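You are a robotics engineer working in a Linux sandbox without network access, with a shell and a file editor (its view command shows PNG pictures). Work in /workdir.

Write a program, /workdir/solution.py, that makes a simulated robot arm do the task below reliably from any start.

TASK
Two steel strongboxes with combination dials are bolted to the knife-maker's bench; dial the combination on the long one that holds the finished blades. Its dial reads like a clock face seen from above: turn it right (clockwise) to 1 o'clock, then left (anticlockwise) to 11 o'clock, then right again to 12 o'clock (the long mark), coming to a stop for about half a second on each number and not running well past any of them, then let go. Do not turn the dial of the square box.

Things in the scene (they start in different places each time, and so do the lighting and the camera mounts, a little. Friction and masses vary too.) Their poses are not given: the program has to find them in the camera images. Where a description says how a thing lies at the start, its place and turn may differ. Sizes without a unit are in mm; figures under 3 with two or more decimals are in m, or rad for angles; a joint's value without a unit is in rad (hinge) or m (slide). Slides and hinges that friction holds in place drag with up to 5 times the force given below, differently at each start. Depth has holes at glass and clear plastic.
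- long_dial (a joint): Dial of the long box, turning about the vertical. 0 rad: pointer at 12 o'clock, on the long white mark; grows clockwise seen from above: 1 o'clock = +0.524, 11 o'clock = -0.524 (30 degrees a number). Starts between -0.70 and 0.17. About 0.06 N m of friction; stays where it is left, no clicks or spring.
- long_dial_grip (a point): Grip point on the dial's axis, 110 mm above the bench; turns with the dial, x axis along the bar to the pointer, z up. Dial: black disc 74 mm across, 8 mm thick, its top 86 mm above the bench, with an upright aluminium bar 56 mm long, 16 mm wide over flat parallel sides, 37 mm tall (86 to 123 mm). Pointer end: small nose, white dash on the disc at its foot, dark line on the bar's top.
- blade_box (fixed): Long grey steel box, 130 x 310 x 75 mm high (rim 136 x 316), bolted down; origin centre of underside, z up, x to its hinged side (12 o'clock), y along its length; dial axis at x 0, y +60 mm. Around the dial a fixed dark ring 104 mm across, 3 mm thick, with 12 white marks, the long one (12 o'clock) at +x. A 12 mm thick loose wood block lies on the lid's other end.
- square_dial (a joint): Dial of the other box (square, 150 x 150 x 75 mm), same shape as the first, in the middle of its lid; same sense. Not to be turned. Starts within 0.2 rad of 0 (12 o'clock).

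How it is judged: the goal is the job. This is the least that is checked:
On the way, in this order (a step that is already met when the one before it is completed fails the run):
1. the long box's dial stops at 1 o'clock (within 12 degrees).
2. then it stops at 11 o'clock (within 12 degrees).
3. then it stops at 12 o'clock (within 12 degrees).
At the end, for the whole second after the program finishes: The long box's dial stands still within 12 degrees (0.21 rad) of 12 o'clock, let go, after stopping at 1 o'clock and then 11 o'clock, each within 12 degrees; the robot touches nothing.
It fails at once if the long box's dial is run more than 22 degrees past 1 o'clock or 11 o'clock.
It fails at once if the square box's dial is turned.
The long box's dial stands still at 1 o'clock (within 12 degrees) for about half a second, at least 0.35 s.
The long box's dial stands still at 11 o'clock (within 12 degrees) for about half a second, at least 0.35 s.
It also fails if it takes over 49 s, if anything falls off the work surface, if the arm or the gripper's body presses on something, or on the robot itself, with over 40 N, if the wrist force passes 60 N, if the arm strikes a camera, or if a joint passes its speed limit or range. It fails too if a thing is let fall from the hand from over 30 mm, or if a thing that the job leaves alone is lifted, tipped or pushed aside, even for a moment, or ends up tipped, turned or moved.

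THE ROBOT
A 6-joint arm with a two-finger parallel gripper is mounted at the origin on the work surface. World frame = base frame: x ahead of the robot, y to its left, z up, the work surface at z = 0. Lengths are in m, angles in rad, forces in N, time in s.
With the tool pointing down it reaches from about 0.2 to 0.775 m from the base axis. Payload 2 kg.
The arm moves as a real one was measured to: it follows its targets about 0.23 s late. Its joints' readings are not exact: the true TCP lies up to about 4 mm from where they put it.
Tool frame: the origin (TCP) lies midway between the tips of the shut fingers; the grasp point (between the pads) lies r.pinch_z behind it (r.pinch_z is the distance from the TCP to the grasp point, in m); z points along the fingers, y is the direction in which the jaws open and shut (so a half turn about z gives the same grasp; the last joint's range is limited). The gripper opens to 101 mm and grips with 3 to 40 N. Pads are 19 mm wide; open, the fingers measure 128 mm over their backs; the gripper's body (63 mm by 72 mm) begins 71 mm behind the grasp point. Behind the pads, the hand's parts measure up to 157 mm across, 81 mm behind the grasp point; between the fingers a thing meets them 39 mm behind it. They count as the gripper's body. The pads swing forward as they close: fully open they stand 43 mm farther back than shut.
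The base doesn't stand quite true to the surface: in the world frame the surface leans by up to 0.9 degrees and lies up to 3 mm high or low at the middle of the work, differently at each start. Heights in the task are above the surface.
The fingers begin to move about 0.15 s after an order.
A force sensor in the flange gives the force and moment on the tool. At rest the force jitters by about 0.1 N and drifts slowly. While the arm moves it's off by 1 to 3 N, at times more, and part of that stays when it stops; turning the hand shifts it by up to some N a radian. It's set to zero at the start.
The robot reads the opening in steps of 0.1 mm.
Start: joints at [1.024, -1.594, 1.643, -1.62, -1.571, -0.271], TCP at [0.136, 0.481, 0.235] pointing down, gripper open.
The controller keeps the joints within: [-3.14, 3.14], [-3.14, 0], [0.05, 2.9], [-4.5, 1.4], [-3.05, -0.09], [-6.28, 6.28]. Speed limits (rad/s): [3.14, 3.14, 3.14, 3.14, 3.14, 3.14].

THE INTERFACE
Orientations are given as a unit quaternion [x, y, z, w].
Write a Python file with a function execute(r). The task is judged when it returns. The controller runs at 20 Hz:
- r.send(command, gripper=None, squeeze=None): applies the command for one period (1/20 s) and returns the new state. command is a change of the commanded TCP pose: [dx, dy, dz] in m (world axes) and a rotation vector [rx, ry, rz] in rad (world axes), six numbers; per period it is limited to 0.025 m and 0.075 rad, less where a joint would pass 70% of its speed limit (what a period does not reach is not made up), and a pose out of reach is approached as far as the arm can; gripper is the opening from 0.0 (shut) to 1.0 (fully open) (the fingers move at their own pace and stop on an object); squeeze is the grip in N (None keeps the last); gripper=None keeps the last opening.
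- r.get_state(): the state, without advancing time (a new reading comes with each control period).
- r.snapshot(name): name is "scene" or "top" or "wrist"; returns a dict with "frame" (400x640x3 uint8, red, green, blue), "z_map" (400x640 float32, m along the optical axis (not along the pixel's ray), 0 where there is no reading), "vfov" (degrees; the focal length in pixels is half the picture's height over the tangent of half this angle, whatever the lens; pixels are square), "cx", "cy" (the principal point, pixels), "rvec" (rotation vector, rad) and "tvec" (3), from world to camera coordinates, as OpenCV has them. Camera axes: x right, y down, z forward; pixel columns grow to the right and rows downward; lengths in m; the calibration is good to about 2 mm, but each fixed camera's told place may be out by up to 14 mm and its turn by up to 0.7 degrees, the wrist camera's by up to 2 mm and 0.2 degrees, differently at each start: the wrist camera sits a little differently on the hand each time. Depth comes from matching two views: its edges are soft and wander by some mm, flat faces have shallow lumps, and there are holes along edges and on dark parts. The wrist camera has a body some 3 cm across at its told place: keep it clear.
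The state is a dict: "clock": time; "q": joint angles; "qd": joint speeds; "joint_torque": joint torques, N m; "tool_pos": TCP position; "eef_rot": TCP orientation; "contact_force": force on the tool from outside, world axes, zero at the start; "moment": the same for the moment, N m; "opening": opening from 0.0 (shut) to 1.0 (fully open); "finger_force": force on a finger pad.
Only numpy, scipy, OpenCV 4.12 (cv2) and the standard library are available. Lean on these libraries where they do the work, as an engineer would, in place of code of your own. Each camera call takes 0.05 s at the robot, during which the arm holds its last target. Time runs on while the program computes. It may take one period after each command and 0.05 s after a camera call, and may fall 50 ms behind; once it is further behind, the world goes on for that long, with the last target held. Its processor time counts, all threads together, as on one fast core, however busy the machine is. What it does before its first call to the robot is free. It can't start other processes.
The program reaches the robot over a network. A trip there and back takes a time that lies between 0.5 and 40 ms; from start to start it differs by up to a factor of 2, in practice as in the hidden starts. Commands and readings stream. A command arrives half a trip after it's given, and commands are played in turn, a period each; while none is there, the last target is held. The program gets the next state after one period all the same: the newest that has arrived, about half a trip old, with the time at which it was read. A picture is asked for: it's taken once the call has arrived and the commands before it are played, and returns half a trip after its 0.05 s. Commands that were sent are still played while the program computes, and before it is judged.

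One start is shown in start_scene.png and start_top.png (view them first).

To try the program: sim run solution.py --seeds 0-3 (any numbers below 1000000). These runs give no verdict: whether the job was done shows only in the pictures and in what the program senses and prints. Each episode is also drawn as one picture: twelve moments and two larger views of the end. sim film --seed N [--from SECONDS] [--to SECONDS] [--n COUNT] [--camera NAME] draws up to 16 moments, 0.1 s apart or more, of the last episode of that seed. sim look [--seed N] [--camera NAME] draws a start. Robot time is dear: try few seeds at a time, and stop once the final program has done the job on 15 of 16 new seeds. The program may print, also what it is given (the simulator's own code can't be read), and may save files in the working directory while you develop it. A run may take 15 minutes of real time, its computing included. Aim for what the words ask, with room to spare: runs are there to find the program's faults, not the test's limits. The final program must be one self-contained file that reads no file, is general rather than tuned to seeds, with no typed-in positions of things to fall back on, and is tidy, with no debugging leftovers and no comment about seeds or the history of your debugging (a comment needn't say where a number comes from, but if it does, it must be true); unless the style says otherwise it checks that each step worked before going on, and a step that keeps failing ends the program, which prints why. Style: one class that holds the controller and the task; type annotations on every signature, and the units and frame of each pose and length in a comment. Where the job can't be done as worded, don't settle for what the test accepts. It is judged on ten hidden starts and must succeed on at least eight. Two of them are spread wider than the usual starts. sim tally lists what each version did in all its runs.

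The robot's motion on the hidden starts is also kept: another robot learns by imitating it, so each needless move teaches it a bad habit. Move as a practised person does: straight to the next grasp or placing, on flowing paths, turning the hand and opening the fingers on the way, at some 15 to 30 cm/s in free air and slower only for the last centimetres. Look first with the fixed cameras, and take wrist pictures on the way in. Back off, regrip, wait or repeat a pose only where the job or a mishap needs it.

View /workdir/start_scene.png

View /workdir/start_top.png

```bash
cd /workdir; ls -la; sim --help; sim run --help; sim look --help; sim film --help; nproc
```

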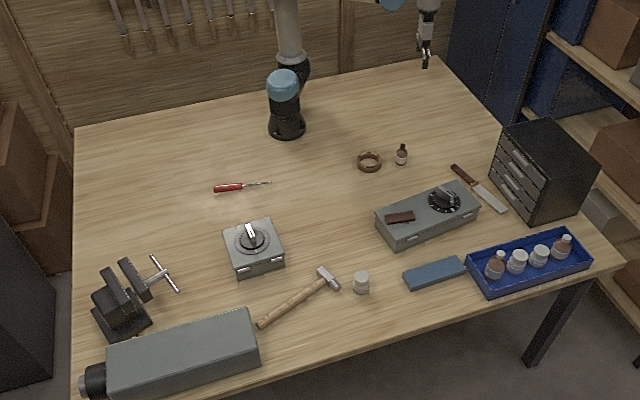

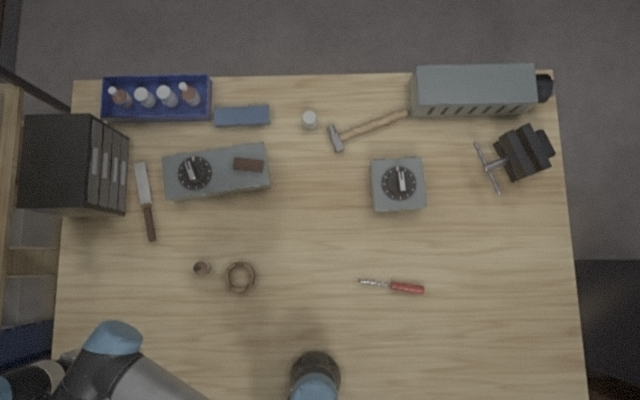

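```text
total 732
drwxr-xr-x  3 agent agent   4096 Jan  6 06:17 .
drwxr-xr-x 23 root  root    4096 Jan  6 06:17 ..
drwxr-xr-x  2 agent agent   4096 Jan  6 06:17 pics
-rw-r--r--  1 agent agent 401939 Jan  1  1970 start_scene.png
-rw-r--r--  1 agent agent 330204 Jan  1  1970 start_top.png
usage: sim [-h] {run,look,film,tally} ...

positional arguments:
  {run,look,film,tally}

options:
  -h, --help            show this help message and exit
usage: sim run [-h] [--seeds SEEDS] [--film] program

positional arguments:
  program

options:
  -h, --help     show this help message and exit
  --seeds SEEDS
  --film
usage: sim look [-h] [--seed SEED] [--camera CAMERA]

options:
  -h, --help       show this help message and exit
  --seed SEED
  --camera CAMERA
usage: sim film [-h] [--seed SEED] [--from START] [--to STOP] [--n N]
                [--camera CAMERA]

options:
  -h, --help       show this help message and exit
  --seed SEED
  --from START
  --to STOP
  --n N
  --camera CAMERA
4
```

```bash
cd /workdir; for s in 1 2 3 4 5 6; do sim look --seed $s --camera top; done; sim look --seed 1 --camera wrist; ls pics; python3 -c "import cv2,scipy,numpy;print(cv2.__version__,scipy.__version__,numpy.__version__)"; python3 -c "import matplotlib"
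```

```text
picture: /workdir/pics/look_1.png
picture: /workdir/pics/look_2.png
picture: /workdir/pics/look_3.png
picture: /workdir/pics/look_4.png
picture: /workdir/pics/look_5.png
picture: /workdir/pics/look_6.png
picture: /workdir/pics/look_7.png
look_1.png
look_2.png
look_3.png
look_4.png
look_5.png
look_6.png
look_7.png
4.12.0 1.16.1 2.3.5
Traceback (most recent call last):
  File "<string>", line 1, in <module>
    import matplotlib
ModuleNotFoundError: No module named 'matplotlib'
```

```bash
cd /workdir; python3 -c "
import cv2,numpy as np
I=[cv2.imread(f'pics/look_{i}.png') for i in range(1,8)];print([i.shape for i in I])
cv2.imwrite('m.png',np.vstack([np.hstack(I[i:i+2]) for i in (0,2,4)]))"
```

View /workdir/m.png

View /workdir/pics/look_7.png

```text
[(400, 640, 3), (400, 640, 3), (400, 640, 3), (400, 640, 3), (400, 640, 3), (400, 640, 3), (400, 640, 3)]
```

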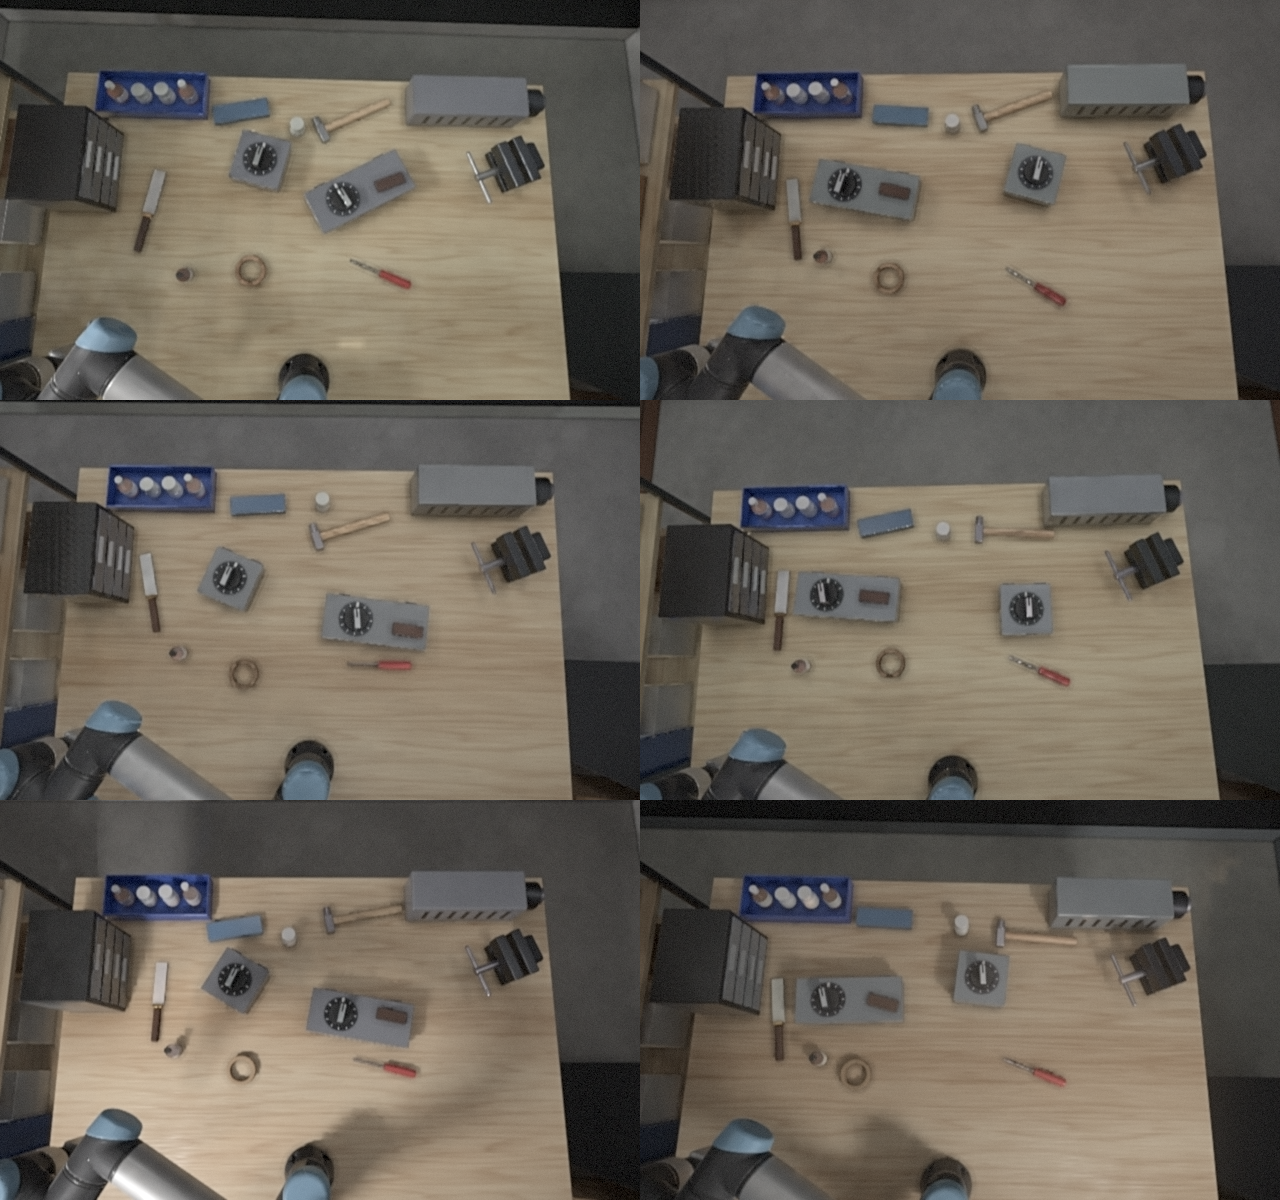

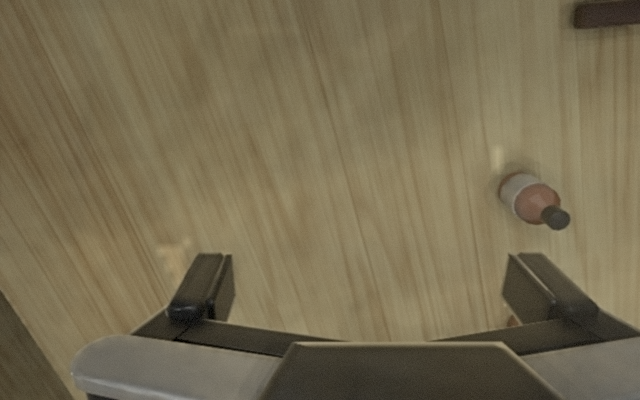

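```bash
cd /workdir; mkdir -p data; cat > grab.py <<'E'
import pickle, time, numpy as np
def execute(r):
    d={n:r.snapshot(n) for n in ("top","scene","wrist")}
    d['state']=r.get_state(); d['pinch']=r.pinch_z
    print(d['state'], r.pinch_z, [a for a in dir(r) if not a.startswith('_')])
    for n in ("top","scene","wrist"): print(n,{k:v for k,v in d[n].items() if k not in('frame','z_map')})
    pickle.dump(d,open(f'/workdir/data/g{time.time_ns()}.pkl','wb'))
E
sim run grab.py --seeds 1-6; ls data
```

```text
seed 1: ran (1.46 s)
  peaks (forces smoothed over 0.04 s; joint_speed as a share of its limit): {'wrist_N': 0.01, 'joint_speed': 0.0}
  printed:
    {'clock': 0.1583, 'q': array([ 1.023696, -1.5939  ,  1.6434  , -1.6203  , -1.5708  , -0.271296]), 'qd': array([ 0.00104615,  0.00071805,  0.00227393, -0.00164408, -0.00023922,
           -0.00067515]), 'joint_torque': array([-3.36497002e-01, -2.09492799e+01, -2.25329872e+01, -2.42513521e+00,
            4.84615595e-03,  3.10506767e-02]), 'tool_pos': array([0.13614825, 0.48109978, 0.23499387]), 'eef_rot': array([7.97596688e-01, 6.03191117e-01, 2.38291155e-06, 1.03341686e-06]), 'contact_force': array([ 0.03622612,  0.20005253, -0.0939448 ]), 'moment': array([-0.00315633, -0.00415584, -0.00169774]), 'finger_force': 0.0, 'opening': 1.0003174603174603} 0.015 ['Unreachable', 'get_state', 'pinch_z', 'send', 'snapshot']
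    top {'vfov': 54.62680886694715, 'cx': 318.49720989989936, 'cy': 202.07999064207726, 'rvec': array([ 2.1705223 , -2.13517364,  0.18423462]), 'tvec': array([-0.0287793 ,  0.51708808,  1.14776274])}
    scene {'vfov': 43.493156795110714, 'cx': 324.0718294204342, 'cy': 202.61743216997527, 'rvec': array([ 2.03281532,  1.45750538, -0.56929842]), 'tvec': array([-0.14258778, -0.33765537,  1.95420606])}
    wrist {'vfov': 52.96492156161745, 'cx': 317.8040763751457, 'cy': 195.59745978138926, 'rvec': array([-2.74616261,  0.38146613,  0.07134216]), 'tvec': array([0.02061119, 0.39184976, 0.59167945])}
seed 2: ran (1.46 s)
  peaks (forces smoothed over 0.04 s; joint_speed as a share of its limit): {'wrist_N': 0.02, 'joint_speed': 0.0}
  printed:
    {'clock': 0.1583, 'q': array([ 1.023696, -1.5939  ,  1.6434  , -1.6203  , -1.5708  , -0.271296]), 'qd': array([-0.00164435, -0.00013119,  0.00115836, -0.00047863,  0.00272248,
            0.00057542]), 'joint_torque': array([ 4.79454993e-02, -2.16578566e+01, -2.24252342e+01, -2.39180828e+00,
            5.66692872e-02, -1.44816274e-02]), 'tool_pos': array([0.13614825, 0.48109978, 0.23499387]), 'eef_rot': array([7.97596688e-01, 6.03191117e-01, 2.38291155e-06, 1.03341686e-06]), 'contact_force': array([-0.24062439,  0.19324212,  0.11020086]), 'moment': array([ 0.0080562 , -0.00303117,  0.00268685]), 'finger_force': 0.0, 'opening': 1.0003174603174603} 0.015 ['Unreachable', 'get_state', 'pinch_z', 'send', 'snapshot']
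    top {'vfov': 54.62680886694715, 'cx': 318.49720989989936, 'cy': 202.07999064207726, 'rvec': array([ 2.11422681, -2.11912135,  0.12667963]), 'tvec': array([0.00895115, 0.51966931, 1.15100624])}
    scene {'vfov': 43.493156795110714, 'cx': 324.0718294204342, 'cy': 202.61743216997527, 'rvec': array([ 1.99315261,  1.4718778 , -0.53423378]), 'tvec': array([-0.16270694, -0.29420336,  1.93537346])}
    wrist {'vfov': 52.96492156161745, 'cx': 317.8040763751457, 'cy': 195.59745978138926, 'rvec': array([-2.74616263,  0.38146615,  0.07134203]), 'tvec': array([0.02060702, 0.39184873, 0.59168134])}
seed 3: ran (1.46 s)
  peaks (forces smoothed over 0.04 s; joint_speed as a share of its limit): {'wrist_N': 0.02, 'joint_speed': 0.0}
  printed:
    {'clock': 0.1583, 'q': array([ 1.023696, -1.5939  ,  1.6434  , -1.6203  , -1.5708  , -0.271296]), 'qd': array([ 1.17696845e-03, -3.91377997e-04,  6.06249835e-04, -3.15822148e-05,
           -3.02716659e-04, -1.95312811e-04]), 'joint_torque': array([  0.35737252, -21.74811997, -22.46210079,  -2.36010823,
            -0.04898081,   0.02717288]), 'tool_pos': array([0.13614825, 0.48109978, 0.23499387]), 'eef_rot': array([7.97596688e-01, 6.03191117e-01, 2.38291155e-06, 1.03341686e-06]), 'contact_force': array([-0.09202561,  0.25605345,  0.03949049]), 'moment': array([ 0.00598992, -0.00717225,  0.00380728]), 'finger_force': 0.0, 'opening': 1.0003174603174603} 0.015 ['Unreachable', 'get_state', 'pinch_z', 'send', 'snapshot']
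    top {'vfov': 54.62680886694715, 'cx': 318.49720989989936, 'cy': 202.07999064207726, 'rvec': array([ 2.16709478, -2.13499248,  0.13609865]), 'tvec': array([-0.03916355,  0.49892929,  1.19191117])}
    scene {'vfov': 43.493156795110714, 'cx': 324.0718294204342, 'cy': 202.61743216997527, 'rvec': array([ 2.01109354,  1.4894034 , -0.55780768]), 'tvec': array([-0.12155871, -0.31388503,  1.94573555])}
    wrist {'vfov': 52.96492156161745, 'cx': 317.8040763751457, 'cy': 195.59745978138926, 'rvec': array([-2.74616287,  0.38146619,  0.07134206]), 'tvec': array([0.02061021, 0.3918497 , 0.591679  ])}
seed 4: ran (1.46 s)
  peaks (forces smoothed over 0.04 s; joint_speed as a share of its limit): {'wrist_N': 0.02, 'joint_speed': 0.0}
  printed:
    {'clock': 0.1583, 'q': array([ 1.023696, -1.5939  ,  1.6434  , -1.6203  , -1.5708  , -0.271296]), 'qd': array([-0.00022013,  0.00142034,  0.00060878, -0.00277426, -0.00013679,
            0.00040875]), 'joint_torque': array([ -0.23529778, -20.90114709, -22.51529032,  -2.3585909 ,
             0.065982  ,   0.02498546]), 'tool_pos': array([0.13614825, 0.48109978, 0.23499387]), 'eef_rot': array([7.97596688e-01, 6.03191117e-01, 2.38291155e-06, 1.03341686e-06]), 'contact_force': array([-0.2104252 , -0.22009733, -0.01609763]), 'moment': array([-5.24704516e-03,  1.89837199e-05, -7.92992091e-03]), 'finger_force': 0.0, 'opening': 1.0003174603174603} 0.015 ['Unreachable', 'get_state', 'pinch_z', 'send', 'snapshot']
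    top {'vfov': 54.62680886694715, 'cx': 318.49720989989936, 'cy': 202.07999064207726, 'rvec': array([ 2.10924948, -2.17908475,  0.15874526]), 'tvec': array([-0.01055117,  0.53288996,  1.16934787])}
    scene {'vfov': 43.493156795110714, 'cx': 324.0718294204342, 'cy': 202.61743216997527, 'rvec': array([ 1.95338711,  1.47707446, -0.60097072]), 'tvec': array([-0.10613833, -0.24788329,  1.98727293])}
    wrist {'vfov': 52.96492156161745, 'cx': 317.8040763751457, 'cy': 195.59745978138926, 'rvec': array([-2.74616285,  0.38146618,  0.07134212]), 'tvec': array([0.02061234, 0.39185019, 0.59167937])}
seed 5: ran (1.46 s)
  peaks (forces smoothed over 0.04 s; joint_speed as a share of its limit): {'wrist_N': 0.01, 'joint_speed': 0.0}
  printed:
    {'clock': 0.1583, 'q': array([ 1.023708, -1.5939  ,  1.6434  , -1.6203  , -1.5708  , -0.271296]), 'qd': array([ 0.00144139, -0.00273123, -0.00065052, -0.00163538, -0.00034972,
           -0.00051151]), 'joint_torque': array([-9.15070001e-03, -2.17237913e+01, -2.24245992e+01, -2.47326034e+00,
           -1.67845079e-03, -7.77020609e-02]), 'tool_pos': array([0.13614247, 0.48110141, 0.23499387]), 'eef_rot': array([7.97593069e-01, 6.03195902e-01, 2.38291775e-06, 1.03340256e-06]), 'contact_force': array([-0.1928958 ,  0.1623789 , -0.07403204]), 'moment': array([-0.00705283,  0.0081457 , -0.00580403]), 'finger_force': 0.0, 'opening': 1.0003174603174603} 0.015 ['Unreachable', 'get_state', 'pinch_z', 'send', 'snapshot']
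    top {'vfov': 54.62680886694715, 'cx': 318.49720989989936, 'cy': 202.07999064207726, 'rvec': array([ 2.12741298, -2.15481874,  0.15315481]), 'tvec': array([-0.02479733,  0.51391876,  1.17663745])}
    scene {'vfov': 43.493156795110714, 'cx': 324.0718294204342, 'cy': 202.61743216997527, 'rvec': array([ 1.98604378,  1.47693345, -0.57470682]), 'tvec': array([-0.11516439, -0.30167554,  1.97925463])}
    wrist {'vfov': 52.96492156161745, 'cx': 317.8040763751457, 'cy': 195.59745978138926, 'rvec': array([-2.7461629 ,  0.38146614,  0.07134193]), 'tvec': array([0.02060731, 0.39184893, 0.59168091])}
seed 6: ran (1.46 s)
  peaks (forces smoothed over 0.04 s; joint_speed as a share of its limit): {'wrist_N': 0.03, 'joint_speed': 0.0}
  printed:
    {'clock': 0.1583, 'q': array([ 1.023696, -1.5939  ,  1.6434  , -1.6203  , -1.5708  , -0.271296]), 'qd': array([-0.00058526,  0.00228339, -0.00142089,  0.00015724, -0.00132763,
            0.00037965]), 'joint_torque': array([-3.47878177e-01, -2.10317986e+01, -2.25167866e+01, -2.36295839e+00,
            1.82293325e-02,  2.64652122e-03]), 'tool_pos': array([0.13614825, 0.48109978, 0.23499387]), 'eef_rot': array([7.97596688e-01, 6.03191117e-01, 2.38291155e-06, 1.03341686e-06]), 'contact_force': array([-0.01694441,  0.23527165,  0.18147621]), 'moment': array([ 0.00549957,  0.00404974, -0.00876678]), 'finger_force': 0.0, 'opening': 1.0003174603174603} 0.015 ['Unreachable', 'get_state', 'pinch_z', 'send', 'snapshot']
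    top {'vfov': 54.62680886694715, 'cx': 318.49720989989936, 'cy': 202.07999064207726, 'rvec': array([ 2.16373088, -2.11474852,  0.19569371]), 'tvec': array([-0.0440281 ,  0.53329012,  1.14364452])}
    scene {'vfov': 43.493156795110714, 'cx': 324.0718294204342, 'cy': 202.61743216997527, 'rvec': array([ 1.97307192,  1.49884116, -0.57257387]), 'tvec': array([-0.11707862, -0.30142295,  1.98053531])}
    wrist {'vfov': 52.96492156161745, 'cx': 317.8040763751457, 'cy': 195.59745978138926, 'rvec': array([-2.74616276,  0.38146603,  0.07134201]), 'tvec': array([0.02061103, 0.39184983, 0.59167904])}
6 run
g1799216367300609613.pkl
g1799216367987756282.pkl
g1799216368036218669.pkl
g1799216368546694329.pkl
g1799216379770546240.pkl
g1799216381767639730.pkl
```

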